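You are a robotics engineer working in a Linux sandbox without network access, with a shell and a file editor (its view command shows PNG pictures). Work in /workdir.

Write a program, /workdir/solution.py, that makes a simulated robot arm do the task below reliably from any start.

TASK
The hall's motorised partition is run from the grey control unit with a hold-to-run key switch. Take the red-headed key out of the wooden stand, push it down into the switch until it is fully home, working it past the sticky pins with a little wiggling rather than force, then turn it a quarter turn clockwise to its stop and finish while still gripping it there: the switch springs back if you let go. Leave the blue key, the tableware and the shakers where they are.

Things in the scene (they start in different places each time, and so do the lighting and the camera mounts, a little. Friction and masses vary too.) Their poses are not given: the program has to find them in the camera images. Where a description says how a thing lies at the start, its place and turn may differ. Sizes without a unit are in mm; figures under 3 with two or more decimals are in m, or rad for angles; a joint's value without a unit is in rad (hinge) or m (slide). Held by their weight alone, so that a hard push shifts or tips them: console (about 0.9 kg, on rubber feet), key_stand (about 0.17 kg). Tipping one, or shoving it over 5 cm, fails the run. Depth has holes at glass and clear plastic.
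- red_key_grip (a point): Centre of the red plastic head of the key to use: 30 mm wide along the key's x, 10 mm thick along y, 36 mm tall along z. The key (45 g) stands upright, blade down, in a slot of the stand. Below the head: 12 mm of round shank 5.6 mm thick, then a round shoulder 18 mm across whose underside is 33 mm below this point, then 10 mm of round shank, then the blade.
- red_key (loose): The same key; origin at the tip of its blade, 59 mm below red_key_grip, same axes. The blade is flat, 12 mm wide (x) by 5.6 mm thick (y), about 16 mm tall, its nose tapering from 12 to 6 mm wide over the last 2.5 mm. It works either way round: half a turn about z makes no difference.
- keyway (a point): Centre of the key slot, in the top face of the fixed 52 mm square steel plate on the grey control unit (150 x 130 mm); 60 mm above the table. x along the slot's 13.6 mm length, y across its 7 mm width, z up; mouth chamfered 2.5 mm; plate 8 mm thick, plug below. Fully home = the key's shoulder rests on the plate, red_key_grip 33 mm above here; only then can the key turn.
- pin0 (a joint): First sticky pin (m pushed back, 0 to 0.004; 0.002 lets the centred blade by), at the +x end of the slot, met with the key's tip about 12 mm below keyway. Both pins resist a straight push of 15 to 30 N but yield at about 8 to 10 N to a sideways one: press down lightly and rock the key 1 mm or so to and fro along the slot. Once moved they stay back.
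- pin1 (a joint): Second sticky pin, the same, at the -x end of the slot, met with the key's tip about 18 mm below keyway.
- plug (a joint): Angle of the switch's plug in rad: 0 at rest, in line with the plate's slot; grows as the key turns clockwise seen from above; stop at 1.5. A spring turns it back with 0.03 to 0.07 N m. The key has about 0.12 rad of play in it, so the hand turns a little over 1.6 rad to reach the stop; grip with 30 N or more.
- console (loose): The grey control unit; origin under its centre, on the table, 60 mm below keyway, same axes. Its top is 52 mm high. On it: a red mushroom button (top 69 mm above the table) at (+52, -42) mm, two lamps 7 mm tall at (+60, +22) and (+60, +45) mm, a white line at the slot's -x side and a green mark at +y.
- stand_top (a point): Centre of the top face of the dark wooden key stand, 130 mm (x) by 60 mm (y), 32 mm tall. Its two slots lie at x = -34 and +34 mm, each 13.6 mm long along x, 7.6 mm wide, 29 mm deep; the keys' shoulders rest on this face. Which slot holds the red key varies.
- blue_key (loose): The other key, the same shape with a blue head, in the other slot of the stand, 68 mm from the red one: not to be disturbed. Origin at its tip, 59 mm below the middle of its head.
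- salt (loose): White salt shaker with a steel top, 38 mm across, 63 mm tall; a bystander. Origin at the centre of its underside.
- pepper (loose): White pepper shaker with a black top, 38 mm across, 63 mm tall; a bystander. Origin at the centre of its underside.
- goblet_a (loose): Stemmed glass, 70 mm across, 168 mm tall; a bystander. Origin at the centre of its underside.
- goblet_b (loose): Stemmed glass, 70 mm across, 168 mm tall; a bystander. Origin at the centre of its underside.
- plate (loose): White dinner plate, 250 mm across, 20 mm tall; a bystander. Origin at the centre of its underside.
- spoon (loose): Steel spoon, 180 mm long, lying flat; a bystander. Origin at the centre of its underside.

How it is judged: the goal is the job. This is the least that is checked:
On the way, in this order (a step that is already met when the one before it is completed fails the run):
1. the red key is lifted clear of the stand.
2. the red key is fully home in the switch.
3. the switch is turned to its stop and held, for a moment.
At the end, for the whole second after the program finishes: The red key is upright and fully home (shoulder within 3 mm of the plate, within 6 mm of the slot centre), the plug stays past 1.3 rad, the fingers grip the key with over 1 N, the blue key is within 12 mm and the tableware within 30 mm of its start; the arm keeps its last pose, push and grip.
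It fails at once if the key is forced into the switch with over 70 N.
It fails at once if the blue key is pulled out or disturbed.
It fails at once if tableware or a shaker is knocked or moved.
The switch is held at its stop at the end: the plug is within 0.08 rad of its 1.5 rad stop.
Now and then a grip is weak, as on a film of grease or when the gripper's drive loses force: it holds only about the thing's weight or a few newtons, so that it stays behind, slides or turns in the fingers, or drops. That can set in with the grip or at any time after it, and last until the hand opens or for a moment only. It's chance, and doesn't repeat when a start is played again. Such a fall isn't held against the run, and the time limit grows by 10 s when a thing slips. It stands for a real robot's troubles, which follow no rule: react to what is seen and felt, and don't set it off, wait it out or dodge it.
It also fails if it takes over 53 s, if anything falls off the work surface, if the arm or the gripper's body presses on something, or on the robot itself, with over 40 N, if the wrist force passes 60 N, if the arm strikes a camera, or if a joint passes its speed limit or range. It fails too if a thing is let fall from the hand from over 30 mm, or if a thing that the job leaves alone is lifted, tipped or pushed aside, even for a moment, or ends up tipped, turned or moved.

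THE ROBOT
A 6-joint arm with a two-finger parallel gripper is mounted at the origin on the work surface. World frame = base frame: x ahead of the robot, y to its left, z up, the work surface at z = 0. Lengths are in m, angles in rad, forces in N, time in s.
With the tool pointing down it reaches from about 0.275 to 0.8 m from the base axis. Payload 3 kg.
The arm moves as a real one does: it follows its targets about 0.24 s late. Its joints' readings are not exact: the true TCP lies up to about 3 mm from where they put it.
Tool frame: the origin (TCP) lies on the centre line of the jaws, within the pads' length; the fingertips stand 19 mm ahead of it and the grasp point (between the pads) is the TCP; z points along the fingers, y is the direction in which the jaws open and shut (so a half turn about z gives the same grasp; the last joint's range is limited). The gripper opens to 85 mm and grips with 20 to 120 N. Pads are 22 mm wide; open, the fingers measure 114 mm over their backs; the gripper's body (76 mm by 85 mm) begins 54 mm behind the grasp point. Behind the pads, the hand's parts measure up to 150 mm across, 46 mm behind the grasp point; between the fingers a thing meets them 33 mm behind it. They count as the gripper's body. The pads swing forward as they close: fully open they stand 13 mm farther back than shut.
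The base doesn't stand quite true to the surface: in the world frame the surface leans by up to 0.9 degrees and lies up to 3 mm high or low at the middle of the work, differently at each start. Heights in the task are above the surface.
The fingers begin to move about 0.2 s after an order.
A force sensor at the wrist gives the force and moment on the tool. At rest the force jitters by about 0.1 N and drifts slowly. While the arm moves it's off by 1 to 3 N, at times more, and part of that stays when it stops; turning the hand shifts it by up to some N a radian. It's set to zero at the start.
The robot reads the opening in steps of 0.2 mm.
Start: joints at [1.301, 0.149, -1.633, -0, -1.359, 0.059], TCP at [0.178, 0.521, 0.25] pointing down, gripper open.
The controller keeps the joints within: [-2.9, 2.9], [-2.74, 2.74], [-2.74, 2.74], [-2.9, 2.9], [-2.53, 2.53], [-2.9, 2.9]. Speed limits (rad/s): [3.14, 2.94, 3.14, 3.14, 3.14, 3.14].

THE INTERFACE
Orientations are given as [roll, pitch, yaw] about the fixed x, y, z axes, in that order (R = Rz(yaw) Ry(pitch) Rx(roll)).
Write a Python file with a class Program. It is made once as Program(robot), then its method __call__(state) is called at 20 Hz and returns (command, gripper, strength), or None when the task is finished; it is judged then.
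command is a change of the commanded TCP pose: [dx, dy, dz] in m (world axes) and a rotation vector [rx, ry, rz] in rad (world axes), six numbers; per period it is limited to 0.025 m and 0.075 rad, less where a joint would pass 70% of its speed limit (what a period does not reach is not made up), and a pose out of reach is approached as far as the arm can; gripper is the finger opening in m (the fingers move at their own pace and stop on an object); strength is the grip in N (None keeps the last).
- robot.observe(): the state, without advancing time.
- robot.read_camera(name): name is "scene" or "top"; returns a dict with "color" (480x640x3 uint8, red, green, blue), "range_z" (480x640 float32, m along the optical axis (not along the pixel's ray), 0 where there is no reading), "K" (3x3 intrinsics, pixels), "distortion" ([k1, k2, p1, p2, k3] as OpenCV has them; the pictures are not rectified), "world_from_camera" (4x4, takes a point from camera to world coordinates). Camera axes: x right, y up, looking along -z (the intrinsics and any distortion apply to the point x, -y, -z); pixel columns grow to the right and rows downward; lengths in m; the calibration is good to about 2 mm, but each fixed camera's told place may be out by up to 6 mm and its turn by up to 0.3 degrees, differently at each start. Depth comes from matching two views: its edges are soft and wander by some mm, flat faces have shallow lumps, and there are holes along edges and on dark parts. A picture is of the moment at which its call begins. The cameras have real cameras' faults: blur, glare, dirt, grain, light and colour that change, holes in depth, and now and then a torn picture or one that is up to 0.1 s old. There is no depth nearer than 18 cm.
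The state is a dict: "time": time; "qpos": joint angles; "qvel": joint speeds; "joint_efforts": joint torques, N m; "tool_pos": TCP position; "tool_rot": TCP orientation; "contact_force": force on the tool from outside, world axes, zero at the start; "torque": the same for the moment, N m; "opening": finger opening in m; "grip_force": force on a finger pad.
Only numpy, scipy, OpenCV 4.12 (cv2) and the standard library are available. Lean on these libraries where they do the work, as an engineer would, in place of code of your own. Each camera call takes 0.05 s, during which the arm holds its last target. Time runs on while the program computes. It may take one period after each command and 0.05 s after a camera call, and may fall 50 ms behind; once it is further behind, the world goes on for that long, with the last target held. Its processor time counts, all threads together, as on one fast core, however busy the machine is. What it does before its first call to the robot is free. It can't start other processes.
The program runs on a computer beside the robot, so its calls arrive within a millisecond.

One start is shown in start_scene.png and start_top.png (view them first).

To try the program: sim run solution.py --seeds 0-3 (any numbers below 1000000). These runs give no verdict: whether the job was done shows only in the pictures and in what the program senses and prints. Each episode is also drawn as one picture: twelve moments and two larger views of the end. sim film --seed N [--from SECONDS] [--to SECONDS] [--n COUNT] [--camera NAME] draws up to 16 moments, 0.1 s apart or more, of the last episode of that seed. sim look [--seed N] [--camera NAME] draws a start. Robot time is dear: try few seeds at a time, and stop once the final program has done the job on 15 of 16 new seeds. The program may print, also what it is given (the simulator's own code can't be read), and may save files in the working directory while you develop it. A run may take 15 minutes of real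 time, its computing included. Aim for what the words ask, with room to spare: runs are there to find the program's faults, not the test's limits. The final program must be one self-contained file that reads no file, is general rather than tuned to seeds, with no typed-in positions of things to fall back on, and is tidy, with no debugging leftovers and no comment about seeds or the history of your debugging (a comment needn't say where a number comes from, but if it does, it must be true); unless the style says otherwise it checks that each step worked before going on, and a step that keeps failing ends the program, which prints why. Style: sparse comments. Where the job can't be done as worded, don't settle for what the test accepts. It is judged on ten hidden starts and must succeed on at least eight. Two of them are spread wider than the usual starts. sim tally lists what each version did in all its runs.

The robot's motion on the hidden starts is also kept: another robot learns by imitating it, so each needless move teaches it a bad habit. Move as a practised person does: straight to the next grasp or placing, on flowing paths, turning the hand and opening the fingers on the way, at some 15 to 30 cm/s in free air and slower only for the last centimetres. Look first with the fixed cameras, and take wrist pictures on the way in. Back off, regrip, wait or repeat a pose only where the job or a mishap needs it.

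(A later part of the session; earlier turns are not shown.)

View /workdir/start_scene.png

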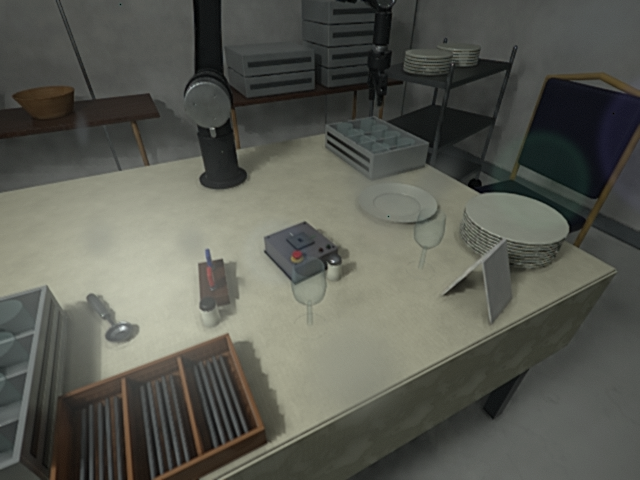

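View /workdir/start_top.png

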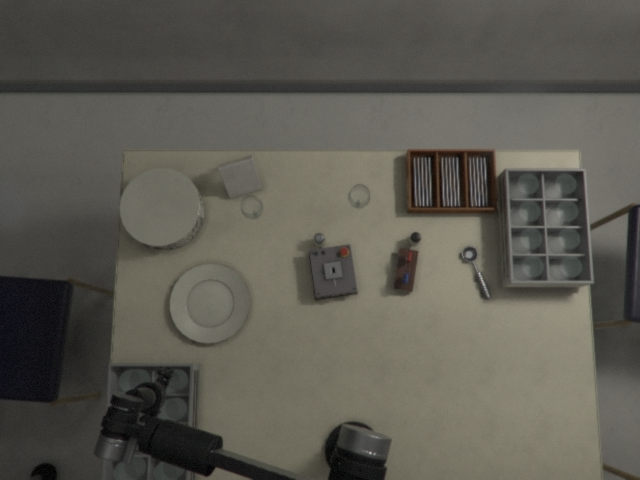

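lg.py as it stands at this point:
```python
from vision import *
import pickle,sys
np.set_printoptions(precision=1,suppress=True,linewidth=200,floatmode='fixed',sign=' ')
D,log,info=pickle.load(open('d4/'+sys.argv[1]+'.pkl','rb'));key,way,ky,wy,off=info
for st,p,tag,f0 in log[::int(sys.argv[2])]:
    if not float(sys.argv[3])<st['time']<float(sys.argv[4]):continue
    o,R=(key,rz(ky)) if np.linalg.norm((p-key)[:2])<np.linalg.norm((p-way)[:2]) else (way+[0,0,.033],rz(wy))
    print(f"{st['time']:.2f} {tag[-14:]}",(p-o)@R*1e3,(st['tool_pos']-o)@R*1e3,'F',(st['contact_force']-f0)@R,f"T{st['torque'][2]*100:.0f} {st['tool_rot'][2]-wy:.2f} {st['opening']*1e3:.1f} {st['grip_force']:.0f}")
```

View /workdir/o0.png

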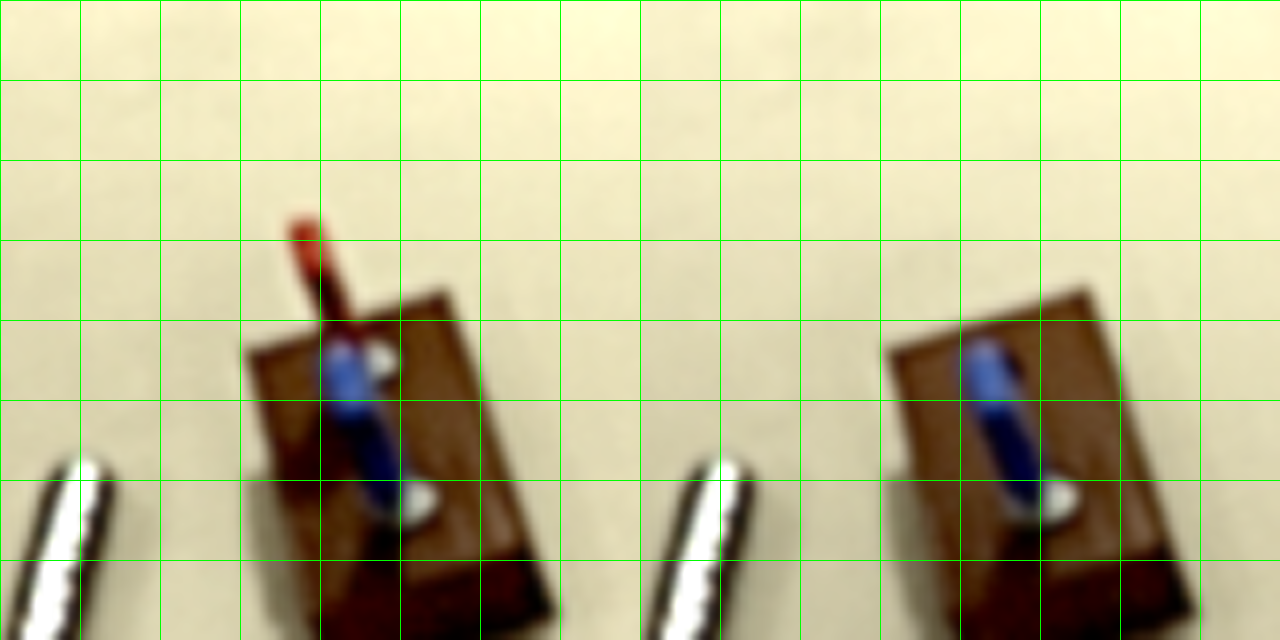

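```bash
cd /workdir; sim run solution.py --seeds 100-115
```

```text
seed 100: ran (17.36 s, 0.36 s of it while the program computed)
  peaks (forces smoothed over 0.04 s; joint_speed as a share of its limit): {'wrist_N': 20.78, 'joint_speed': 0.41}
  printed:
    The key is home and held at the switch's stop.
seed 101: ran (16.72 s, 0.37 s of it while the program computed)
  peaks (forces smoothed over 0.04 s; joint_speed as a share of its limit): {'wrist_N': 22.48, 'joint_speed': 0.41}
  printed:
    The key is home and held at the switch's stop.
seed 102: ran (17.47 s, 0.37 s of it while the program computed)
  peaks (forces smoothed over 0.04 s; joint_speed as a share of its limit): {'wrist_N': 19.79, 'joint_speed': 0.41}
  printed:
    The key is home and held at the switch's stop.
seed 103: ran (29.22 s, 0.38 s of it while the program computed)
  peaks (forces smoothed over 0.04 s; joint_speed as a share of its limit): {'wrist_N': 49.01, 'joint_speed': 0.41}
  printed:
    The key is home and held at the switch's stop.
seed 104: ran (17.55 s, 0.3 s of it while the program computed)
  peaks (forces smoothed over 0.04 s; joint_speed as a share of its limit): {'wrist_N': 34.27, 'joint_speed': 0.41}
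  printed:
    The key is home and held at the switch's stop.
seed 105: ran (20.25 s, 0.4 s of it while the program computed)
  peaks (forces smoothed over 0.04 s; joint_speed as a share of its limit): {'wrist_N': 26.84, 'joint_speed': 0.41}
  printed:
    The key is home and held at the switch's stop.
seed 106: ran (18.31 s, 0.41 s of it while the program computed)
  peaks (forces smoothed over 0.04 s; joint_speed as a share of its limit): {'wrist_N': 18.29, 'joint_speed': 0.41}
  printed:
    The key is home and held at the switch's stop.
seed 107: ran (17.8 s, 0.3 s of it while the program computed)
  peaks (forces smoothed over 0.04 s; joint_speed as a share of its limit): {'wrist_N': 17.77, 'joint_speed': 0.41}
  printed:
    The key is home and held at the switch's stop.
seed 108: ran (19.07 s, 0.28 s of it while the program computed)
  peaks (forces smoothed over 0.04 s; joint_speed as a share of its limit): {'wrist_N': 32.82, 'joint_speed': 0.41}
  printed:
    The key is home and held at the switch's stop.
seed 109: ran (18.55 s, 0.3 s of it while the program computed)
  peaks (forces smoothed over 0.04 s; joint_speed as a share of its limit): {'wrist_N': 38.26, 'joint_speed': 0.41}
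  printed:
    The key is home and held at the switch's stop.
seed 110: ran (18.44 s, 0.34 s of it while the program computed)
  peaks (forces smoothed over 0.04 s; joint_speed as a share of its limit): {'wrist_N': 33.39, 'joint_speed': 0.41}
  printed:
    The key is home and held at the switch's stop.
seed 111: ran (17.24 s, 0.34 s of it while the program computed)
  peaks (forces smoothed over 0.04 s; joint_speed as a share of its limit): {'wrist_N': 24.65, 'joint_speed': 0.41}
  printed:
    The key is home and held at the switch's stop.
seed 112: ran (17.19 s, 0.39 s of it while the program computed)
  peaks (forces smoothed over 0.04 s; joint_speed as a share of its limit): {'wrist_N': 19.87, 'joint_speed': 0.41}
  printed:
    The key is home and held at the switch's stop.
seed 113: ran (17.63 s, 0.38 s of it while the program computed)
  peaks (forces smoothed over 0.04 s; joint_speed as a share of its limit): {'wrist_N': 14.28, 'joint_speed': 0.41}
  printed:
    The key is home and held at the switch's stop.
seed 114: ran (20.8 s, 0.4 s of it while the program computed)
  peaks (forces smoothed over 0.04 s; joint_speed as a share of its limit): {'wrist_N': 33.91, 'joint_speed': 0.41}
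  printed:
    The key is home and held at the switch's stop.
seed 115: ran (19.72 s, 0.33 s of it while the program computed)
  peaks (forces smoothed over 0.04 s; joint_speed as a share of its limit): {'wrist_N': 28.03, 'joint_speed': 0.41}
  printed:
    The key is home and held at the switch's stop.
seed 100 drawn, picture: /workdir/pics/film_73_100.png
seed 101 drawn, picture: /workdir/pics/film_73_101.png
seed 102 drawn, picture: /workdir/pics/film_73_102.png
seed 103 drawn, picture: /workdir/pics/film_73_103.png
seed 104 drawn, picture: /workdir/pics/film_73_104.png
seed 105 drawn, picture: /workdir/pics/film_73_105.png
seed 106 drawn, picture: /workdir/pics/film_73_106.png
seed 107 drawn, picture: /workdir/pics/film_73_107.png
seed 108 drawn, picture: /workdir/pics/film_73_108.png
seed 109 drawn, picture: /workdir/pics/film_73_109.png
seed 110 drawn, picture: /workdir/pics/film_73_110.png
seed 111 drawn, picture: /workdir/pics/film_73_111.png
seed 112 drawn, picture: /workdir/pics/film_73_112.png
seed 113 drawn, picture: /workdir/pics/film_73_113.png
seed 114 drawn, picture: /workdir/pics/film_73_114.png
seed 115 drawn, picture: /workdir/pics/film_73_115.png
16 run
```

```bash
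cd /workdir; python3 - <<'E'
import cv2,numpy as np
T=[cv2.imread(f'pics/film_73_{s}.png')[675+110:675+350,600+130:600+530] for s in range(100,116)]
cv2.imwrite('o0.png',cv2.resize(np.vstack([np.hstack(T[i:i+4]) for i in range(0,16,4)]),None,fx=1.25,fy=1.25,interpolation=cv2.INTER_CUBIC))
E
cat vision.py control.py dev.py > t3.py; sim run t3.py --seeds 103; f=$(ls -t d4|head -1|cut -d. -f1); python3 lg.py $f 4 8.5 22| cut -c1-6,16-; sim run t3.py --seeds 109;f=$(ls -t d4|head -1|cut -d. -f1); python3 lg.py $f 4 10 19| cut -c1-6,16-
```

View /workdir/o0.png

View /workdir/pics/film_73_103.png

```text
seed 103: ran (20.81 s, 0.36 s of it while the program computed)
  peaks (forces smoothed over 0.04 s; joint_speed as a share of its limit): {'wrist_N': 36.64, 'joint_speed': 0.41}
  printed:
    calib [ 0.3948 -3.2374 -3.3457] 0.91433704
    calib [ 1.7334 -2.9142 -2.4714] 0.9149626
    grasp 0.009071000000000001 69.13676977157593
    calib [ 0.9154 -6.599  -2.7117] 0.91109425
    calib [ 0.8279 -6.5625 -2.6806] 0.9075894
    rise 0.0020000000000000365
    push True 16.1083 [ 0.4993 -1.7579 32.4892]
    stop 1.731304989253841 0.16078186013862447 0.06347993610889097
    The key is home and held at the switch's stop.
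    449_-30 drag 1.7 raw [ -0.  -17.7   2.7 -20.5] end [ 1.6 -2.1 32.6] [-7.  -0.9 11.9] mouth 20.3
seed 103 drawn, picture: /workdir/pics/film_74_103.png
1 run
8.56 cel [-1.6 -3.1 54.0] [ -9.0 -28.4  59.7] F [-0.1  1.1 -0.3] T-2 -0.01 9.1 68
8.76 /ttle [-1.6 -3.1 54.0] [-2.9 -8.3 56.8] F [-0.2  0.3 -0.7] T-2 -0.00 9.1 68
8.96 rmove [-1.6 -3.0 53.5] [-1.7 -3.6 55.1] F [-0.1  0.2 -0.1] T-3 -0.00 9.1 68
9.26 rmove [-0.6 -1.2 41.3] [-1.3 -2.8 54.5] F [ 0.2  0.2 -0.1] T-1 -0.00 9.1 68
9.46 rmove [  0.0   0.0  33.0] [ 0.5 -1.9 50.1] F [ 0.1 -0.2 -0.2] T-1 -0.00 9.1 68
9.66 rhome [  0.0   0.0  30.0] [ 0.1 -0.0 37.6] F [ 0.3  0.1 -0.4] T-0 -0.00 9.1 68
9.86 rhome [  0.0   0.0  28.1] [  0.3   0.4  32.3] F [ 0.1  0.2  0.1] T-2 -0.00 9.1 68
10.06 _home [  0.0   0.0  26.7] [  0.3   0.4  29.6] F [ 0.2  0.0 -0.3] T-2 -0.00 9.1 68
10.26 _home [  0.0   0.0  25.3] [ 0.3 -0.0 28.3] F [-1.2  0.4  7.3] T-1 0.00 9.1 69
10.46 _home [-0.2  0.1 26.4] [ 0.5 -0.1 27.8] F [-2.7  1.1 13.4] T-0 0.00 9.1 70
10.66 _home [-0.2  0.1 26.4] [ 0.5 -0.1 27.8] F [-2.7  1.2 13.1] T-2 0.00 9.1 70
10.86 _home [  1.8   0.2  26.4] [ 0.5 -0.1 27.8] F [-2.7  1.1 13.1] T-1 0.00 9.1 70
11.06 _home [-1.4  0.2 27.0] [  0.5   0.0  27.1] F [-1.8 -2.3 -1.6] T-1 -0.00 9.1 68
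11.26 _home [-1.3  0.0 25.6] [  0.4   0.2  26.3] F [ 0.1 -3.6  0.7] T-0 -0.00 9.1 68
11.46 _home [-0.6 -0.3 24.2] [-0.6  0.3 25.6] F [ 1.9 -3.6  9.1] T1 0.00 9.1 70
11.66 _home [-0.7 -0.4 22.8] [-0.5  0.3 25.1] F [-0.1 -3.3  0.2] T-1 0.00 9.1 68
11.86 _home [-0.8 -0.6 21.1] [-0.4  0.2 24.4] F [-0.3 -2.4  0.1] T-1 0.00 9.1 68
12.06 _home [-0.8 -0.7 18.9] [-0.1  0.2 23.0] F [-0.0 -2.1 -0.2] T-1 0.00 9.1 68
12.26 _home [-0.8 -0.8 16.5] [-0.2  0.2 20.5] F [ 0.0 -2.9  0.5] T0 0.00 9.1 68
12.46 _home [-0.9 -1.0 14.1] [-0.2  0.2 18.1] F [ 0.5 -3.1  0.8] T0 0.00 9.1 68
12.66 _home [ 0.4 -1.0 11.8] [-0.8 -0.3 15.6] F [ 0.0 -0.1  0.0] T-1 0.00 9.1 68
12.86 _home [ 0.1 -1.0  9.6] [-0.7 -0.8 13.0] F [-0.4  0.1  1.9] T-1 0.00 9.7 36
13.06 _home [-2.6 -1.0  7.3] [ 0.1 -1.0 10.8] F [-0.2  1.1  0.4] T-1 0.00 10.0 3
13.26 _home [-2.0 -1.1  5.1] [-0.8 -1.0  8.6] F [ 3.8 -0.0  2.4] T-0 -0.00 9.1 72
13.46 _home [ 1.1 -1.2  3.1] [-1.4 -1.1  7.2] F [ 2.2  0.5  2.1] T-1 -0.00 9.1 72
13.66 _home [ 0.7 -1.2  3.2] [-1.2 -1.1  4.0] F [ 3.9 -0.4 10.4] T-1 -0.00 9.1 74
13.86 _home [-0.0 -1.4  1.8] [-1.8 -0.9  2.0] F [ 3.3 -0.0  0.7] T-2 -0.00 9.1 73
14.06 _home [ 0.1 -1.4  0.6] [-1.7 -1.0  1.7] F [ 0.4  0.3  0.9] T-2 -0.00 9.1 72
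14.26 _home [ 0.0 -1.4 -0.6] [-1.5 -1.1  0.7] F [-2.0  0.6  0.5] T-2 -0.00 9.1 72
14.46 _home [-0.2 -1.3 -1.8] [-1.1 -1.2 -0.2] F [-3.2  0.1  0.1] T-2 -0.00 9.1 72
14.66 _home [-0.9 -1.1 -1.7] [-0.9 -1.3 -0.4] F [-7.1  1.2 13.8] T-1 -0.00 9.1 74
14.86 _home [-1.6 -0.7 -1.5] [-0.8 -1.3 -0.5] F [-8.2  1.7 15.5] T-2 -0.00 9.1 74
15.06 _home [-0.4 -0.4 -1.5] [-0.8 -1.3 -0.5] F [-8.2  1.7 15.4] T-1 -0.00 9.1 74
15.26 _home [-4.7 -0.0 -1.5] [-0.8 -1.3 -0.5] F [-8.3  1.9 15.5] T-1 -0.00 9.1 74
15.46 _home [-9.3  0.3 -1.4] [-0.9 -1.3 -0.5] F [-5.6  1.0 16.9] T-2 -0.00 9.1 75
15.66 _home [-3.8  0.2 -2.6] [-2.0 -0.9 -0.4] F [ 4.5 -1.2  5.0] T-0 -0.00 9.1 73
15.86 _home [ 1.6  0.1 -3.8] [-2.0 -0.9 -0.4] F [ 4.4 -1.0  6.8] T-0 -0.00 9.1 73
16.06 _home [-4.7  0.3  0.4] [ 0.1 -1.6 -0.6] F [-12.6   2.9  27.9] T-1 -0.00 9.3 77
16.26 urn [ 0.5 -1.8 -1.0] [ 0.5 -1.8 -0.5] F [-8.9  2.3 19.5] T0 -0.00 9.1 75
16.46 urn [ 0.5 -1.8 -1.0] [ 0.8 -1.9 -0.4] F [-7.2  2.8 11.3] T1 -0.04 9.1 74
16.66 urn [ 0.5 -1.8 -1.0] [ 1.4 -2.0 -0.4] F [-5.8  4.9 11.4] T0 -0.13 9.1 74
16.86 urn [ 0.5 -1.8 -1.0] [ 1.5 -2.1 -0.4] F [-6.5  4.6 11.7] T1 -0.22 9.1 74
17.06 urn [ 0.5 -1.8 -1.0] [ 1.5 -2.1 -0.4] F [-6.7  3.8 11.5] T2 -0.32 9.1 74
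17.26 urn [ 0.5 -1.8 -1.0] [ 1.5 -2.1 -0.4] F [-6.2  2.4 11.6] T3 -0.42 9.1 74
17.46 urn [ 0.5 -1.8 -1.0] [ 1.5 -2.1 -0.4] F [-7.3  2.0 11.4] T2 -0.55 9.1 74
17.66 urn [ 0.5 -1.8 -1.0] [ 1.5 -2.1 -0.4] F [-7.5  1.2 12.0] T3 -0.75 9.1 74
17.86 urn [ 0.5 -1.8 -1.0] [ 1.5 -2.1 -0.4] F [-10.2   0.9  13.3] T5 -1.00 9.1 74
18.06 urn [ 0.5 -1.8 -1.0] [ 1.5 -2.2 -0.4] F [-8.9 -0.4 14.5] T4 -1.25 9.3 74
18.26 urn [ 0.5 -1.8 -1.0] [ 1.5 -2.1 -0.5] F [-9.2  0.7 15.3] T6 -1.48 9.3 75
18.46 urn [ 0.5 -1.8 -1.0] [ 1.5 -2.1 -0.5] F [-9.9  0.7 16.8] T6 -1.61 9.3 75
18.66 urn [ 0.5 -1.8 -1.0] [ 1.4 -2.1 -0.5] F [-10.4   1.0  17.2] T7 -1.67 9.3 75
18.86 urn [ 0.5 -1.8 -1.0] [ 1.5 -2.1 -0.5] F [-8.6  1.5 12.8] T12 -1.70 9.1 74
19.06 urn [ 0.5 -1.8 -1.0] [ 1.5 -2.1 -0.5] F [-9.1  2.4 13.0] T15 -1.72 9.3 74
19.26 urn [ 0.5 -1.8 -1.0] [ 1.6 -2.1 -0.5] F [-6.8  1.7 11.9] T16 -1.73 9.1 74
19.46 urn [ 0.5 -1.8 -1.0] [ 1.6 -2.1 -0.4] F [-6.8  1.6 12.0] T17 -1.73 9.1 74
seed 109: ran (17.32 s, 0.37 s of it while the program computed)
  peaks (forces smoothed over 0.04 s; joint_speed as a share of its limit): {'wrist_N': 19.02, 'joint_speed': 0.41}
  printed:
    calib [ 0.5925  7.1567 -1.1419] 0.9383515
    calib [ 0.3663  7.2133 -1.0079] 0.94136584
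    grasp 0.009264 68.76713991165161
    calib [ 1.101   5.699  -0.3089] 0.83942944
    calib [ 1.4956  5.4815 -0.0414] 0.84027416
    rise 0.005000000000000039
    push True 13.2167 [ 2.248   0.7862 34.9445]
    stop 1.7220440467547125 0.19313395817742735 0.09883238531312466
    The key is home and held at the switch's stop.
    473_225 drag 1.1 raw [ 5.5 18.6  6.8 20.3] end [ 2.3  0.9 34.9] [-8.9 -0.6 15.4] mouth 6.5
seed 109 drawn, picture: /workdir/pics/film_75_109.png
1 run
10.07 _home [  0.0   0.0  23.9] [-0.0  0.5 26.4] F [ 0.6  0.1  1.1] T-1 -0.00 9.1 68
10.27 _home [  0.0   0.0  22.4] [  0.5   0.7  25.5] F [ 1.4  0.6  4.5] T-1 -0.00 9.1 69
10.47 _home [  0.2   0.0  20.7] [  0.7   0.5  23.9] F [ 4.0  0.8  1.0] T-1 0.00 9.1 68
10.67 _home [  0.6   0.1  18.3] [  0.5   0.4  22.0] F [ 3.4  1.3  1.1] T-0 0.00 9.1 68
10.87 _home [  0.9   0.2  16.0] [  0.5   0.4  19.8] F [ 3.7  0.5  1.0] T0 0.00 9.1 68
11.07 _home [  1.3   0.2  13.6] [  0.6   0.5  17.4] F [ 3.6  0.2  1.1] T0 0.00 9.1 68
11.27 _home [  3.5   0.3  11.3] [  0.8   0.6  15.0] F [ 2.6  0.1  0.7] T-0 0.00 9.1 68
11.47 _home [ 1.8  0.3  9.0] [  0.9   0.7  12.1] F [ 1.5 -0.1  5.4] T-0 0.00 9.1 69
11.67 _home [-0.8  0.2  6.8] [  1.2   1.0  10.4] F [-3.2 -1.2  1.4] T-2 0.00 9.1 68
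11.87 _home [ 0.9  0.2  6.3] [ 1.0  0.8  8.2] F [-0.3  0.1  9.7] T-2 0.00 9.1 69
12.07 _home [ 3.7  0.2  4.6] [ 1.1  0.9  7.8] F [-0.1 -0.9  7.7] T-2 0.00 9.1 69
12.27 _home [ 2.2  0.2  4.8] [ 1.0  0.8  5.3] F [ 2.5  0.4  2.0] T-1 0.00 9.1 69
12.47 _home [ 1.3  0.3  2.9] [ 0.7  0.6  4.3] F [ 3.4  0.0 -0.4] T-0 0.00 9.1 68
12.67 _home [ 1.8  0.3  1.6] [ 1.0  0.7  4.2] F [-0.2 -1.1  0.4] T-1 0.00 9.1 68
12.87 _home [ 1.6  0.2  0.4] [ 1.5  0.4  2.9] F [-3.9 -0.4  0.9] T-2 0.00 9.1 68
13.07 _home [ 1.2  0.2 -0.8] [ 2.1  0.7  2.0] F [-4.7 -1.2  4.9] T-1 0.00 9.1 69
13.27 urn [ 2.2  0.8  1.4] [ 2.3  0.8  1.9] F [-6.9 -2.7 11.5] T-1 0.00 9.1 70
13.47 urn [ 2.2  0.8  1.4] [ 2.3  0.8  1.9] F [-6.2 -2.1 11.5] T0 -0.01 9.1 70
13.67 urn [ 2.2  0.8  1.4] [ 2.3  0.9  1.9] F [-5.5  1.1 10.2] T3 -0.09 9.1 70
13.87 urn [ 2.2  0.8  1.4] [ 2.3  0.8  1.9] F [-6.3 -4.9 13.6] T5 -0.27 9.1 70
14.07 urn [ 2.2  0.8  1.4] [ 2.3  0.8  1.9] F [-5.3 -4.7 12.6] T6 -0.51 9.1 70
14.27 urn [ 2.2  0.8  1.4] [ 2.3  0.8  1.9] F [-5.3 -5.7 12.7] T8 -0.77 9.1 70
14.47 urn [ 2.2  0.8  1.4] [ 2.3  0.7  1.9] F [-7.1 -6.2 14.8] T9 -1.03 9.1 70
14.67 urn [ 2.2  0.8  1.4] [ 2.3  0.8  1.9] F [-7.9 -5.0 14.7] T10 -1.28 9.1 70
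14.87 urn [ 2.2  0.8  1.4] [ 2.3  0.8  1.9] F [-7.9 -3.2 15.6] T11 -1.50 9.1 70
15.07 urn [ 2.2  0.8  1.4] [ 2.3  0.8  1.9] F [-7.2 -2.5 15.6] T10 -1.62 9.1 71
15.27 urn [ 2.2  0.8  1.4] [ 2.3  0.8  1.9] F [-9.0 -2.7 16.1] T11 -1.67 9.1 71
15.47 urn [ 2.2  0.8  1.4] [ 2.3  0.9  1.9] F [-7.8 -1.8 15.0] T15 -1.70 9.1 70
15.67 urn [ 2.2  0.8  1.4] [ 2.3  0.8  1.9] F [-8.6 -1.9 15.3] T18 -1.72 9.1 70
15.87 urn [ 2.2  0.8  1.4] [ 2.3  0.8  1.9] F [-8.6 -2.1 15.4] T18 -1.72 9.1 70
```

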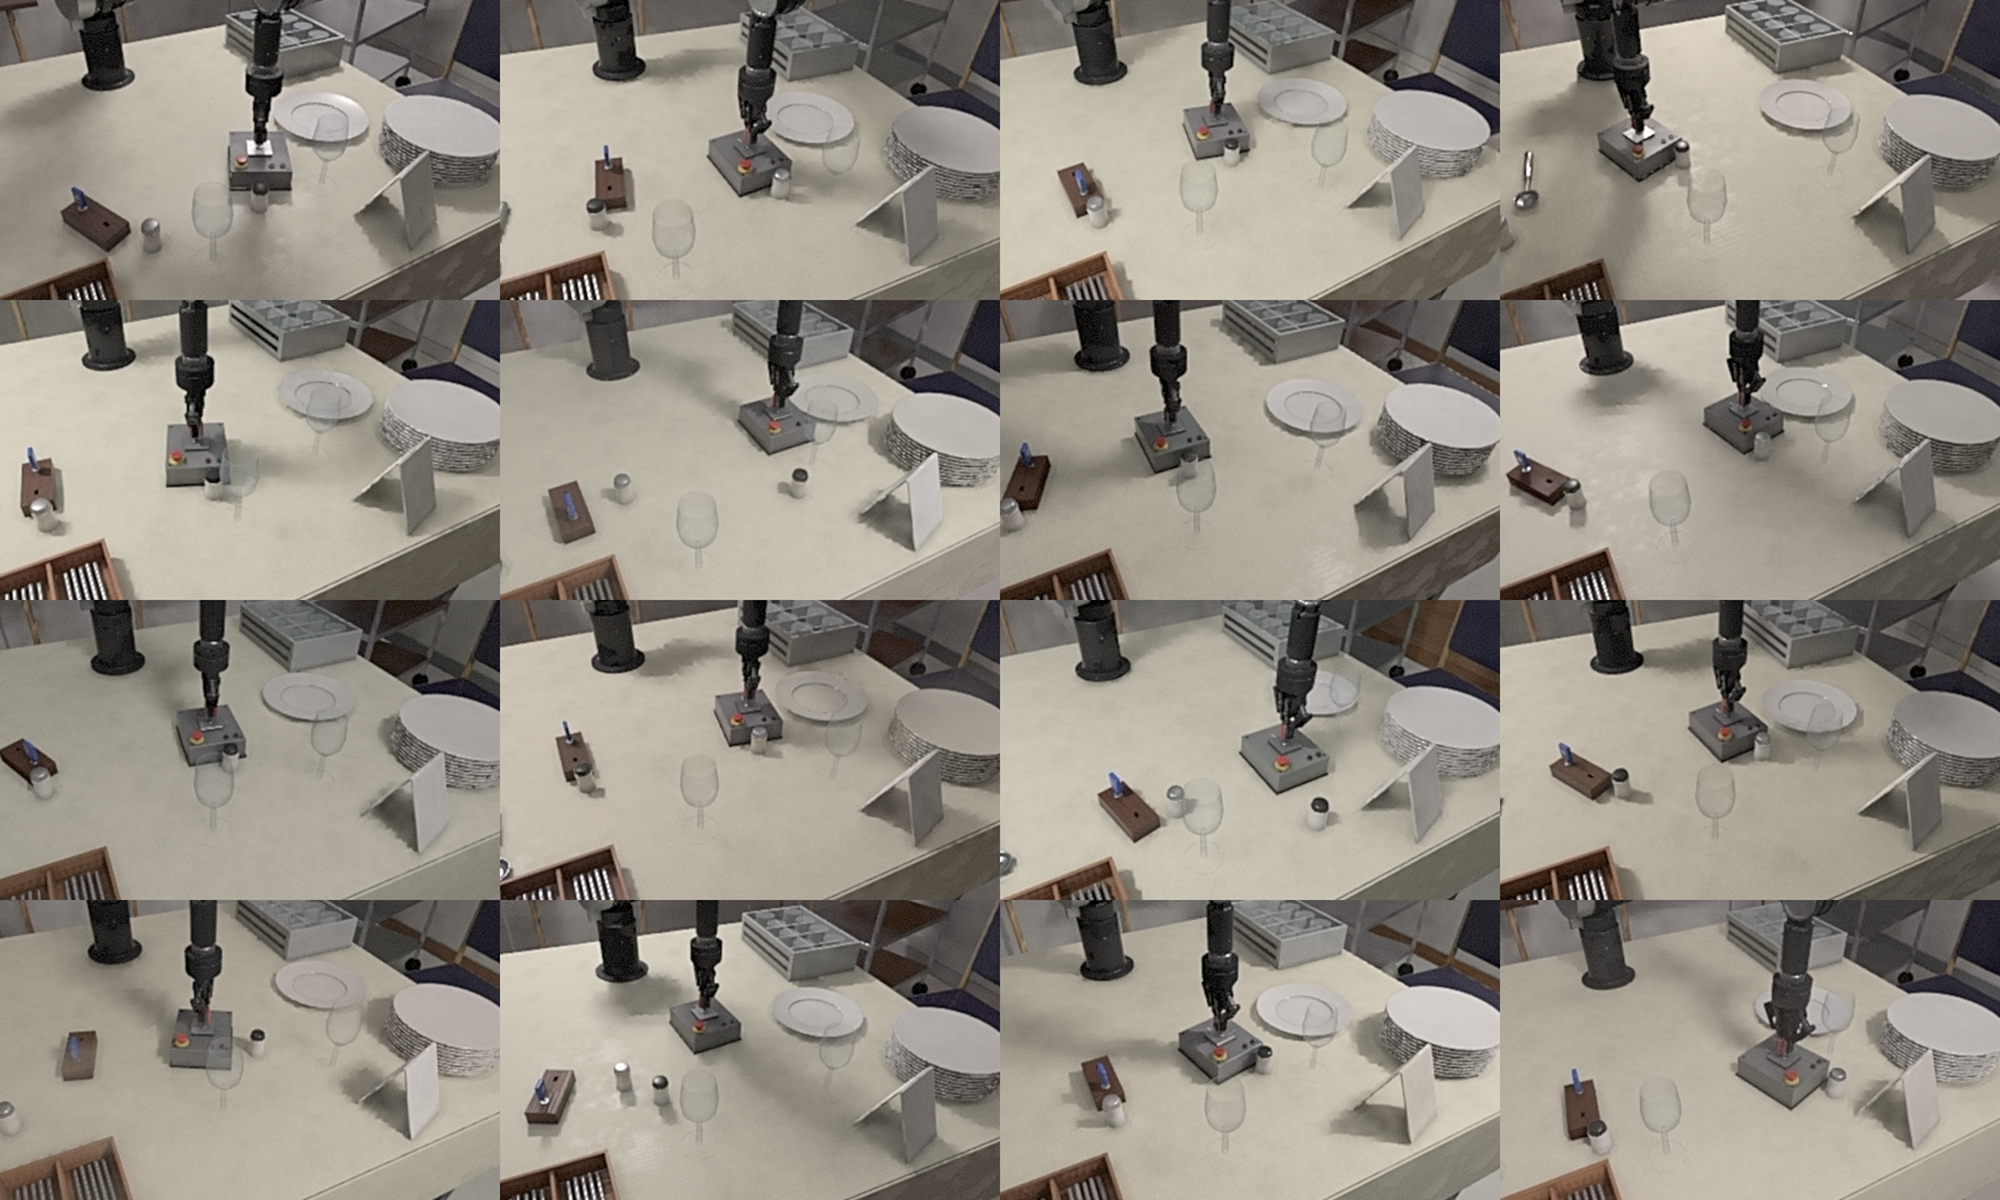

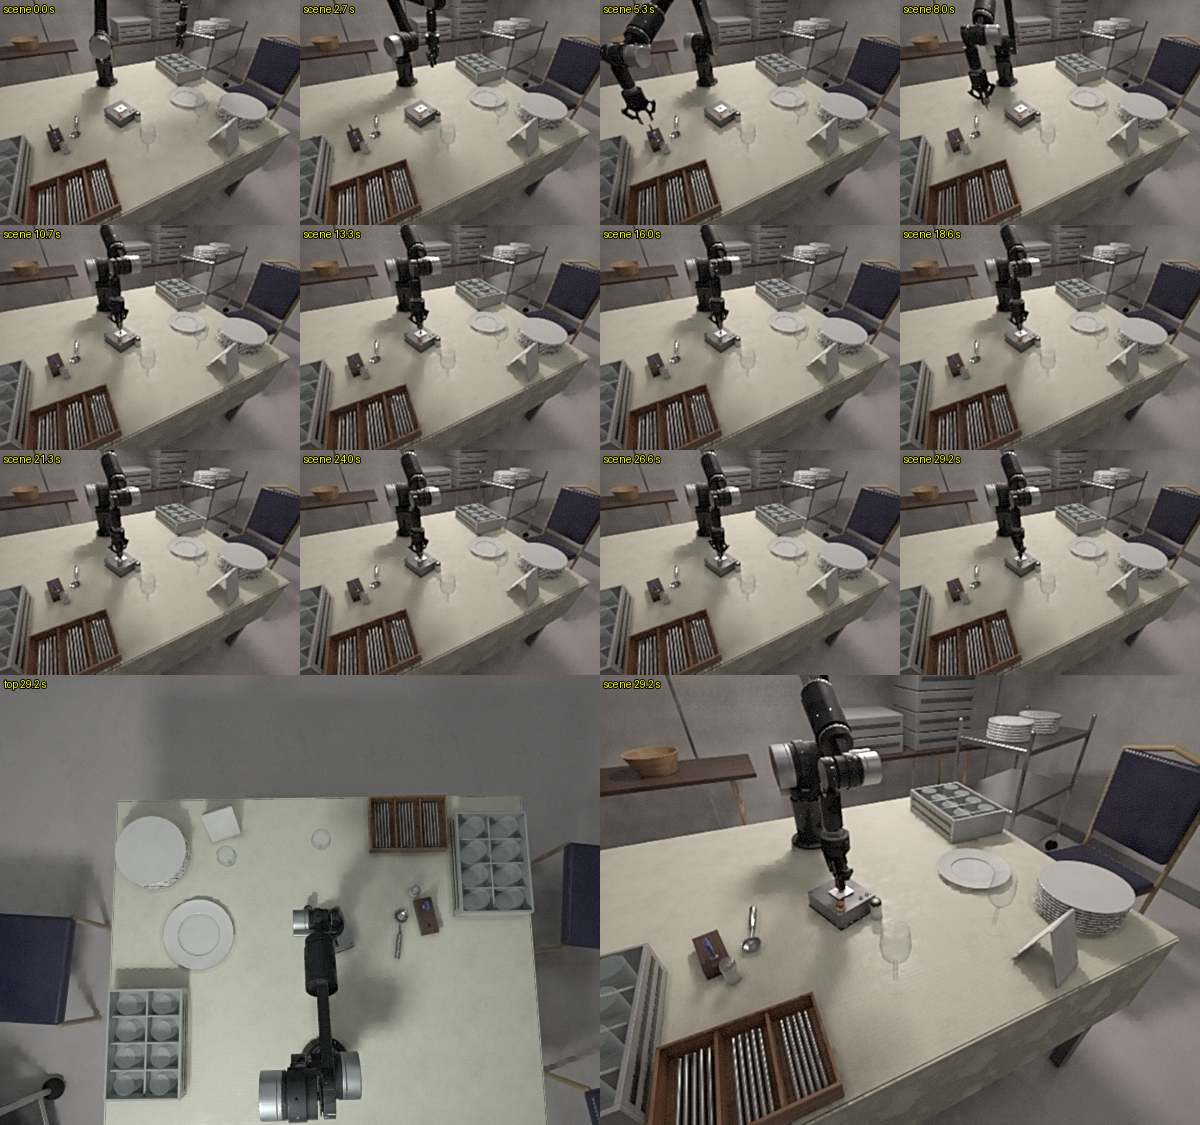

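```bash
cd /workdir && sim tally; cat vision.py control.py | grep -v '#DEV' | diff - solution.py && echo same; grep -nE "open\(|pickle|seed|DEV|debug" solution.py; grep -nE "^(import|from) " solution.py; grep -n "print" solution.py
```

```bash
cd /workdir && cat solution.py | sed -n 330,749p
```

```text
version 1, cap.py: 8 runs, on seeds 0-7; peak wrist force 0 N, highest fall 0 mm, largest shift of a thing to be left alone 0 mm
version 2, t1.py: 6 runs, on seeds 0-5; peak wrist force 1 N, highest fall 0 mm, largest shift of a thing to be left alone 0 mm
version 3, t2.py: 2 runs, on seeds 0-1; peak wrist force 25 N, highest fall 0 mm, largest shift of a thing to be left alone 4 mm
version 4, t3.py: 8 runs, on seeds 0-7; peak wrist force 51 N, highest fall 0 mm, largest shift of a thing to be left alone 14 mm
version 5, t3.py: 8 runs, on seeds 0-7; peak wrist force 35 N, highest fall 0 mm, largest shift of a thing to be left alone 3 mm
version 6, t3.py: 14 runs, on seeds 3-4,10-21; peak wrist force 39 N, highest fall 0 mm, largest shift of a thing to be left alone 2 mm
version 7, t4.py: 6 runs, on seeds 0-5; peak wrist force 34 N, highest fall 0 mm, largest shift of a thing to be left alone 2 mm
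version 8, t4.py: 5 runs, on seeds 1-5; peak wrist force 30 N, highest fall 0 mm, largest shift of a thing to be left alone 2 mm
version 9, solution.py as it stands: 16 runs, on seeds 100-115; peak wrist force 49 N, highest fall 0 mm, largest shift of a thing to be left alone 1 mm
version 10, t3.py: 2 runs, on seeds 103,109; peak wrist force 37 N, highest fall 0 mm, largest shift of a thing to be left alone 1 mm
same
2:from itertools import product
4:import cv2
5:import numpy as np
6:from scipy.spatial.transform import Rotation
119:    """Rough (x, y, yaw) of the free-standing block of this footprint and height."""
456:            print(f"Stopped: {reason}.")
591:                print("The key is home and held at the switch's stop.")
594:                print("The key slipped out of the fingers.")
```

```text
    red, green, blue = np.moveaxis(view.color, -1, 0)
    return (red - np.maximum(green, blue)) / (red + green + blue + 30)


def head_rise(view, centre, yaw):
    """Rough height of an upright key's head above centre, from where its near edge begins; None if unseen."""
    along = rz(yaw)[:, 0]
    edge = centre + 0.014 * along * np.sign((view.eye - centre) @ along)
    side = unit(np.cross(view.eye - centre, UP))
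    rises, shifts = np.arange(-0.054, 0.0355, 0.001), np.arange(-0.006, 0.0065, 0.002)
    red = view.sample(redness(view), edge + rises[:, None, None] * UP + shifts[None, :, None] * side).max(1)
    smooth = np.convolve(red, np.ones(9) / 9, "valid")
    step = (smooth[9:] - smooth[:-9]) / (abs(smooth[9:]) + 0.3)
    return rises[9 + step.argmax()] + 0.016 if step.max() > 0.12 else None


class Survey:
    """Poses of the red key and the keyway as the scene camera sees them; the top camera finds them first."""

    def __init__(self, top, scene):
        self.top, self.scene = top, scene
        self.top_plane = table_plane(top, (0.5, 0), 0.4)
        heights = height_image(top, self.top_plane)
        console, stand = find_block(top, heights, CONSOLE, 0.052), find_block(top, heights, STAND, STAND_TOP)
        patch = np.arange(-2, 3) * 0.002
        console = max((console + [0, 0, turn] for turn in np.arange(-1, 3) * np.pi / 2), key=lambda pose: tint(
            top, (grid(patch, patch, 0.069) + [0.052, -0.042, 0]) @ rz(pose[2]).T + [*pose[:2], 0]))
        console = fit_model(top, console_parts, console, 0, (2, 0.8))
        console = fit_model(top, plate_parts, console, 0, (0.8,), turning=False)
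        stand = fit_model(top, stand_parts, stand, 0, (2, 0.8))
        stand = fit_model(top, stand_top_parts, stand, 0, (1.0, 0.8))
        slots = [rz(stand[2]) @ [x, 0, 0] for x in (-SLOT_X, SLOT_X)]
        tints = [tint(top, grid(2 * patch, patch / 2, 0.078) @ rz(stand[2]).T + s + [*stand[:2], 0]) for s in slots]
        if abs(tints[0] - tints[1]) < 0.05:
            raise Failure("the red key can't be told from the blue one")
        red = slots[int(np.argmax(tints))]

        self.plane = table_plane(scene, (console[:2] + stand[:2]) / 2, 0.28)
        console_shift = self.scene_shift(console_parts, plate_parts, CONSOLE, console, 0, (4, 2))
        stand_shift = self.scene_shift(stand_parts, stand_top_parts, STAND, stand, console_shift, (3,))
        self.top_shift = (console_shift + stand_shift) / 2
        self.keyway = self.place(console, console_shift, PLATE_TOP)
        self.key = self.place(stand, stand_shift, STAND_TOP + HEAD_TO_SHOULDER) + red
        self.keyway_yaw, self.key_yaw = console[2], stand[2]
        self.goblets = [g + self.top_shift[:2] for g in find_goblets(top)]

    def scene_shift(self, model, detail, size, pose, guess, blurs):
        """Where the scene camera sees a thing, less the top camera's pose. Shadows blur its foot, so end on detail."""
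        z = level(self.plane, pose)
        seen = fit_model(self.scene, model, pose + guess, z, blurs, turning=False)
        hidden = neighbours(self.scene, self.plane, seen, size)
        seen = fit_model(self.scene, model, seen, z, (1.5,), hidden, turning=False)
        seen = fit_model(self.scene, detail, seen, z, (1.0, 0.8), hidden, turning=False)
        if np.linalg.norm(seen - pose) > 0.04:
            raise Failure("the two cameras disagree")
        return seen - pose

    def place(self, pose, shift, height):
        """The scene camera is sure across its line of sight; along it the top camera has a say."""
        sight = unit((pose - self.scene.eye) * [1, 1, 0])
        point = pose + shift + sight * (sight @ (self.top_shift - shift)) / 2
        return np.array([*point[:2], level(self.plane, point) + height])

    def key_in_stand(self, view):
        patch = self.key + grid(np.arange(-4, 5) * 0.002, np.zeros(1), 0.01) @ rz(self.key_yaw).T
        now, before = (v.sample(redness(v), patch).mean() for v in (view, self.scene))
        return now > 0.5 * before


# ---------------------------------------------------------------- motion

def upright(yaw):
    return Rotation.from_euler("xyz", [np.pi, 0, yaw])


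def bearing(point):
    return np.arctan2(point[1], point[0])


def nearest_half_turn(yaw, reference):
    return reference + (yaw - reference + np.pi / 2) % np.pi - np.pi / 2


def ease(t, duration):
    """Share of a move done at time t, with ramps of speed at both ends."""
    ramp = min(0.5, duration / 2)
    t = np.clip(t, 0, duration)
    speeding, slowing = min(t, ramp), max(t - duration + ramp, 0)
    return (t - speeding + (speeding ** 2 - slowing ** 2) / (2 * ramp)) / (duration - ramp)


def detour(start, goal, goblets):
    """The smallest sideways bow that keeps the hand away from the goblets and the robot's base."""
    normal = unit(np.cross(UP, goal - start) + 1e-9)
    s = np.linspace(0, 1, 30)[:, None]
    keep_out = [(g, GOBLET_RADIUS + 0.1) for g in goblets] + [(np.zeros(2), 0.32)]

    def cost(bow):
        path = (start + s * (goal - start) + bow * np.sin(np.pi * s) * normal)[:, :2]
        gaps = [(np.linalg.norm(path - centre, axis=1), radius) for centre, radius in keep_out]
        return abs(bow) + 100 * sum(max(0, min(radius, gap[0], gap[-1]) - gap.min()) for gap, radius in gaps)

    return normal * min(np.arange(-15, 16) * 0.01, key=cost)


def press_lead(force):
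    """How far the target may lie below the hand while the key is pushed back with this force."""
    return np.interp(force, [3, PRESS, 2 * PRESS, 3 * PRESS], [0.03, 0.002, 0.0007, -0.001])


class Program:
    """Each step is a generator that yields one command per period."""

    def __init__(self, robot):
        self.robot = robot
        self.jaws, self.holding = OPEN, False
        self.zero = np.zeros(3)
        self.may_have_slid = False
        self.hang = 0.0  # how far the key sits below its proper place in the fingers
        self.steps = self.job()

    def __call__(self, state):
        self.state = state
        try:
            return next(self.steps, None)
        except Failure as reason:
            print(f"Stopped: {reason}.")
            return None

    # ---- sensing

    @property
    def position(self):
        return np.array(self.state["tool_pos"])

    @property
    def rotation(self):
        return Rotation.from_euler("xyz", self.state["tool_rot"])

    @property
    def force(self):
        return self.state["contact_force"] - self.zero

    @property
    def weak(self):
        return self.state["grip_force"] < 0.6 * GRIP

    def look(self, camera, frames=1):
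        self.state = self.robot.observe()
        return View([self.robot.read_camera(camera) for _ in range(frames)])

    def take_survey(self):
        try:
            return Survey(self.look("top", 3), self.look("scene", 3))
        except Failure:
            return Survey(self.look("top", 3), self.look("scene", 3))

    def sight_hand(self):
        """The scene camera's offset from the arm at this place, once two pictures agree on it."""
        found = []
        for _ in range(8):
            view = self.look("scene")
            offset, score = hand_offset(view, self.survey.scene, self.position, self.rotation.as_matrix(),
                                        self.state["opening"])
            if score > 0.55 and np.linalg.norm(offset) < 0.02:
                for other in found:
                    if np.linalg.norm(offset - other) < 0.0025:
                        return (offset + other) / 2, view
                found.append(offset)
        raise Failure("the hand can't be found in the scene camera's picture")

    def measure_hang(self, view):
        rise = head_rise(view, self.position + self.offset, self.switch_yaw)
        return 0.0 if rise is None else -rise

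    # ---- moving

    def step(self, target, attitude=None):
        attitude = self.attitude if attitude is None else attitude
        command = np.r_[target - self.target, (attitude * self.attitude.inv()).as_rotvec()]
        self.target, self.attitude = np.array(target), attitude
        yield command, self.jaws, GRIP
        if self.holding and self.weak:
            self.may_have_slid = True
        if self.holding and self.state["opening"] < 0.005:
            raise KeyLost

    def wait(self, done, limit):
        for _ in range(round(limit / DT)):
            if done():
                return
            yield from self.step(self.target)

    def settle(self):
        for _ in range(16):
            before = self.position
            yield from self.step(self.target)
            if np.linalg.norm(self.position - before) < 0.012 * DT:
                return

    def move(self, goal, duration, attitude=None):
        start, first = self.target, self.attitude
        turn = np.zeros(3) if attitude is None else (attitude * first.inv()).as_rotvec()
        for t in np.arange(DT, duration + DT, DT):
            s = ease(t, duration)
            yield from self.step(start + s * (goal - start), Rotation.from_rotvec(s * turn) * first)

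    def travel(self, goal, yaw, over=0.0):
        """Rise to the height over, cross clear of the goblets while turning, and sink to goal, in one motion."""
        start, first = self.target, self.attitude
        turn = (upright(yaw) * first.inv()).as_rotvec()
        over = max(over, start[2], goal[2])
        across, bow = (goal - start) * [1, 1, 0], detour(start, goal, self.survey.goblets)
        rise = 0.25 + (over - start[2]) / 0.15 if over > start[2] else DT
        cross = 0.5 + max((np.linalg.norm(across) + np.linalg.norm(bow)) / CRUISE, np.linalg.norm(turn), 0.2)
        delay, sink = 0.6 * rise, max(0.6 * cross, 0.7)
        # On lifting, the wrist moves before the stiffer shoulder does, which would drag the stand inward.
        outward = 0.004 * self.holding * unit(start * [1, 1, 0])
        for t in np.arange(DT, delay + cross + DT, DT):
            s = ease(t - delay, cross)
            z = (over - start[2]) * ease(t, rise) + (goal[2] - over) * ease(t - delay - cross + sink, sink)
            nudge = outward * np.interp(t, [0, 0.15, 0.3, 0.55], [0, 1, 1, 0])
            yield from self.step(start + s * across + np.sin(np.pi * s) * bow + z * UP + nudge,
                                 Rotation.from_rotvec(s * turn) * first)
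        yield from self.settle()

    def release(self):
        self.jaws, self.holding = OPEN, False
        yield from self.wait(lambda: self.state["opening"] > OPEN - 0.008, 1.0)

    def grasp(self, head, close_within):
        """Go to a key's head and close on it; True if it is firmly held."""
        yield from self.move(head, 0.3 + np.linalg.norm(head - self.target) / 0.15)
        yield from self.wait(lambda: np.linalg.norm(self.position - head) < close_within, 0.8)
        self.jaws = 0.0
        yield from self.wait(lambda: not self.weak, 0.9)
        self.holding = 0.006 < self.state["opening"] < 0.014 and not self.weak
        return self.holding

    # ---- the job

    def job(self):
        self.target, self.attitude = self.position, self.rotation
        self.survey = survey = self.take_survey()
        # Of the two ways round, take those that leave the last joint room for the quarter turn.
        self.switch_yaw = nearest_half_turn(survey.keyway_yaw, bearing(survey.keyway) + 0.5)
        self.stand_yaw = nearest_half_turn(
            survey.key_yaw, np.clip(self.switch_yaw, bearing(survey.key) - 1.2, bearing(survey.key) + 1.2))
        yield from self.travel(survey.key + 0.06 * UP, self.stand_yaw)
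        self.offset, _ = self.sight_hand()
        self.key, self.keyway = survey.key - self.offset, survey.keyway - self.offset

        in_stand = True
        for _ in range(4):
            try:
                if in_stand:
                    yield from self.take_from_stand()
                    yield from self.carry()
                else:
                    yield from self.take_in_switch()
                yield from self.operate()
                print("The key is home and held at the switch's stop.")
                return
            except KeyLost:
                print("The key slipped out of the fingers.")
                in_stand = yield from self.find_key()
        raise Failure("the key keeps slipping out of the fingers")

    def take_from_stand(self):
        for _ in range(3):
            if (yield from self.grasp(self.key, 0.008)):
                self.may_have_slid = False
                return
            yield from self.release()
        raise Failure("no firm grip on the key in the stand")

    def carry(self):
        yield from self.travel(self.keyway + (HEAD_TO_TIP + 0.028) * UP, self.switch_yaw, CARRY_HEIGHT)
        offset, view = self.sight_hand()
        sight = unit(self.position - view.eye)
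        self.offset = offset - sight * (sight @ (offset - self.offset)) / 2  # depth is noisy: average its two readings
        self.keyway = self.survey.keyway - self.offset
        self.hang = max(self.measure_hang(view), 0.0)
        self.zero = np.array(self.state["contact_force"])
        yield from self.poise()

    def poise(self):
        yield from self.move(self.keyway + (HEAD_TO_TIP + self.hang + 0.007) * UP, 0.45)

    def operate(self):
        for _ in range(5):
            seated = yield from self.push_home()
            if seated and (yield from self.turn()):
                return
            # The key can slide at most 15 mm up between the fingers.
            self.hang = max(self.measure_hang(self.look("scene")), -0.015)
            if self.position[2] - self.hang - HEAD_TO_TIP < self.keyway[2] - 0.007:
                yield from self.take_in_switch()
            else:
                yield from self.move(self.target + 0.008 * UP, 0.3)
                yield from self.poise()
                yield from self.settle()
        raise Failure("the key won't go home and turn")

    def push_home(self):
        """Feed the key in under a light press, rocking it past the pins; True once it seems to be home."""
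        # The picture gives the hang only roughly: a small one just makes the approach more careful.
        shift = self.hang if self.hang > 0.009 else 0.0
        doubt = max(self.hang - shift, 0.0)
        home = self.keyway[2] + HEAD_TO_SHOULDER + 0.001 + shift
        along = rz(self.switch_yaw)[:, 0]
        centre, lowest = self.target.copy(), np.inf
        stalled = reach = phase = 0.0
        searched = False
        while True:
            left, force = self.position[2] - home, self.force
            if left > 0.029 + doubt and np.linalg.norm(force) < 1:
                self.zero = self.zero + 0.3 * force
            lowest, stalled = (left, 0.0) if left < lowest - 0.0005 else (lowest, stalled + DT)

            # A weak grip lets the key slide up, so it is only sure to stand in the slot once the hand is low.
            if left < (0.001 if self.weak else -0.008) or stalled > 4:
                return False
            patience = np.interp(abs(left), [0.002, 0.004, 0.008], [0.15, 1.6, 2.2])
            if self.may_have_slid or shift:
                patience = max(patience, 1.6)
            if force[2] > 5 and left < 0.012 and stalled > patience and not self.weak:
                return True
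            if force[2] > 5 and stalled > 0.9 and (left > 0.020 or self.weak and left > 0.005):
                if searched or not (yield from self.feel_for_mouth()):
                    return False
                centre, stalled, reach, searched = self.position - 0.002 * UP, 0.0, 0.0, True

            # Slow at the mouth and at home. The arm presses in proportion to how far its target leads it.
            speed = np.interp(centre[2] - home, [0.001, 0.004, 0.019, 0.022, 0.027 + doubt, 0.031 + doubt],
                              [0.006, 0.011, 0.012, 0.007, 0.007, 0.016])
            centre[2] = max(centre[2] - speed * DT, self.position[2] - press_lead(force[2]))
            centre[:2] += np.clip(0.0008 * (force - np.clip(force, -1.5, 1.5))[:2], -0.005, 0.005) * DT

            # The joints' friction takes up much of the rocking, so it widens while the key is stuck.
            rocking = 0.0035 < left < 0.016 + doubt or stalled > 0.3
            wanted = rocking * (0.002 + 0.003 * min(stalled, 1.2)) if abs(force @ along) < 9 else min(reach, 0.003)
            reach += np.clip(wanted - reach, -0.0005, 0.0005)
            phase = phase + 2 * np.pi * 1.2 * DT if reach > 0 else 0.0
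            yield from self.step(centre + reach * np.sin(phase) * along)

    def feel_for_mouth(self):
        """Slide a tip that has landed beside the slot over the plate; True when it sinks in."""
        origin, axes = self.position, rz(self.switch_yaw)
        side = np.copysign(0.006, self.force @ axes[:, 1])
        for x, y in ((0, side), (0, -side), (0.007, -side), (0.007, side), (-0.007, side), (-0.007, -side)):
            for _ in range(60):
                if self.position[2] < origin[2] - 0.0012:
                    return True
                way = (origin + axes @ [x, y, 0] - self.position)[:2]
                if np.linalg.norm(way) < 0.002:
                    break
                lead = (self.target - self.position)[:2] + 0.014 * DT * unit(way)
                z = max(self.target[2] - 0.007 * DT, self.position[2] - press_lead(self.force[2]))
                yield from self.step(np.r_[self.position[:2] + np.clip(lead, -0.01, 0.01), z])
        return False

    def turn(self):
        """Turn clockwise until the stop is felt; otherwise turn back and return False."""
        start, rest = self.rotation, self.state["torque"][2]
        centre = self.position - 0.0005 * UP
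        angle = speed = held = spring = 0.0
        torques = [0.0, 0.0]
        while angle < STOP_ANGLE + 0.5 and self.state["opening"] < 0.012:
            turned = -(self.rotation * start.inv()).as_rotvec()[2]
            torques.append(self.state["torque"][2] - rest)
            torque = np.median(torques[-3:])
            if turned < 1.45:
                spring = np.median(torques[-8:])
                if torque > 0.16 + 0.1 * turned:
                    break
            if turned >= 1.45 and torque > spring + (0.035 if turned > 1.63 else 0.1):
                held, speed = held + DT, 0.0
                if held > 0.6:
                    if self.state["grip_force"] < 15:
                        break
                    return True
            else:
                fastest = 0.5 if self.may_have_slid and turned < 0.35 else 1.3
                held, speed = 0.0, min(speed + 0.13, fastest, 0.12 + 5 * max(STOP_ANGLE - angle, 0))
            angle += speed * DT
            # Keep pressing, so that the key stays home and the unit's feet keep their hold.
            press = self.force[2]
            centre[2] += 0.0004 * (press - np.clip(press, 4, 25)) * DT
            yield from self.step(centre, upright(self.switch_yaw - angle))
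        yield from self.move(self.target, 0.4 + angle, upright(self.switch_yaw))
        yield from self.wait(lambda: (self.rotation * self.attitude.inv()).magnitude() < 0.05, 0.6)
        return False

    # ---- after a slip

    def take_in_switch(self):
        """Take a fresh hold of the key where it stands in the switch."""
        home = np.r_[self.position[:2], self.keyway[2] + HEAD_TO_SHOULDER]
        for _ in range(3):
            yield from self.release()
            rise = head_rise(self.look("scene"), home + self.offset, self.switch_yaw)
            if rise is not None and -0.01 < rise < 0.022:
                if (yield from self.grasp(home + np.clip(rise, 0, 0.014) * UP, 0.0015)):
                    self.hang, self.may_have_slid = 0.0, True
                    return
        raise Failure("the key can't be found and gripped upright in the switch")

    def find_key(self):
        """True if the lost key is back in the stand, False if it can only be in the switch."""
        to_stand, to_switch = (np.linalg.norm((self.position - p)[:2]) for p in (self.key, self.keyway))
        self.jaws, self.holding = OPEN, False
        if to_switch < 0.015:
            yield from self.settle()
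            return False
        if to_stand < 0.06:
            yield from self.travel(self.key + 0.06 * UP, self.stand_yaw)
            if self.survey.key_in_stand(self.look("scene")):
                return True
        raise Failure("the key has fallen outside the stand and the switch, and this program can't pick up a lying key")
```

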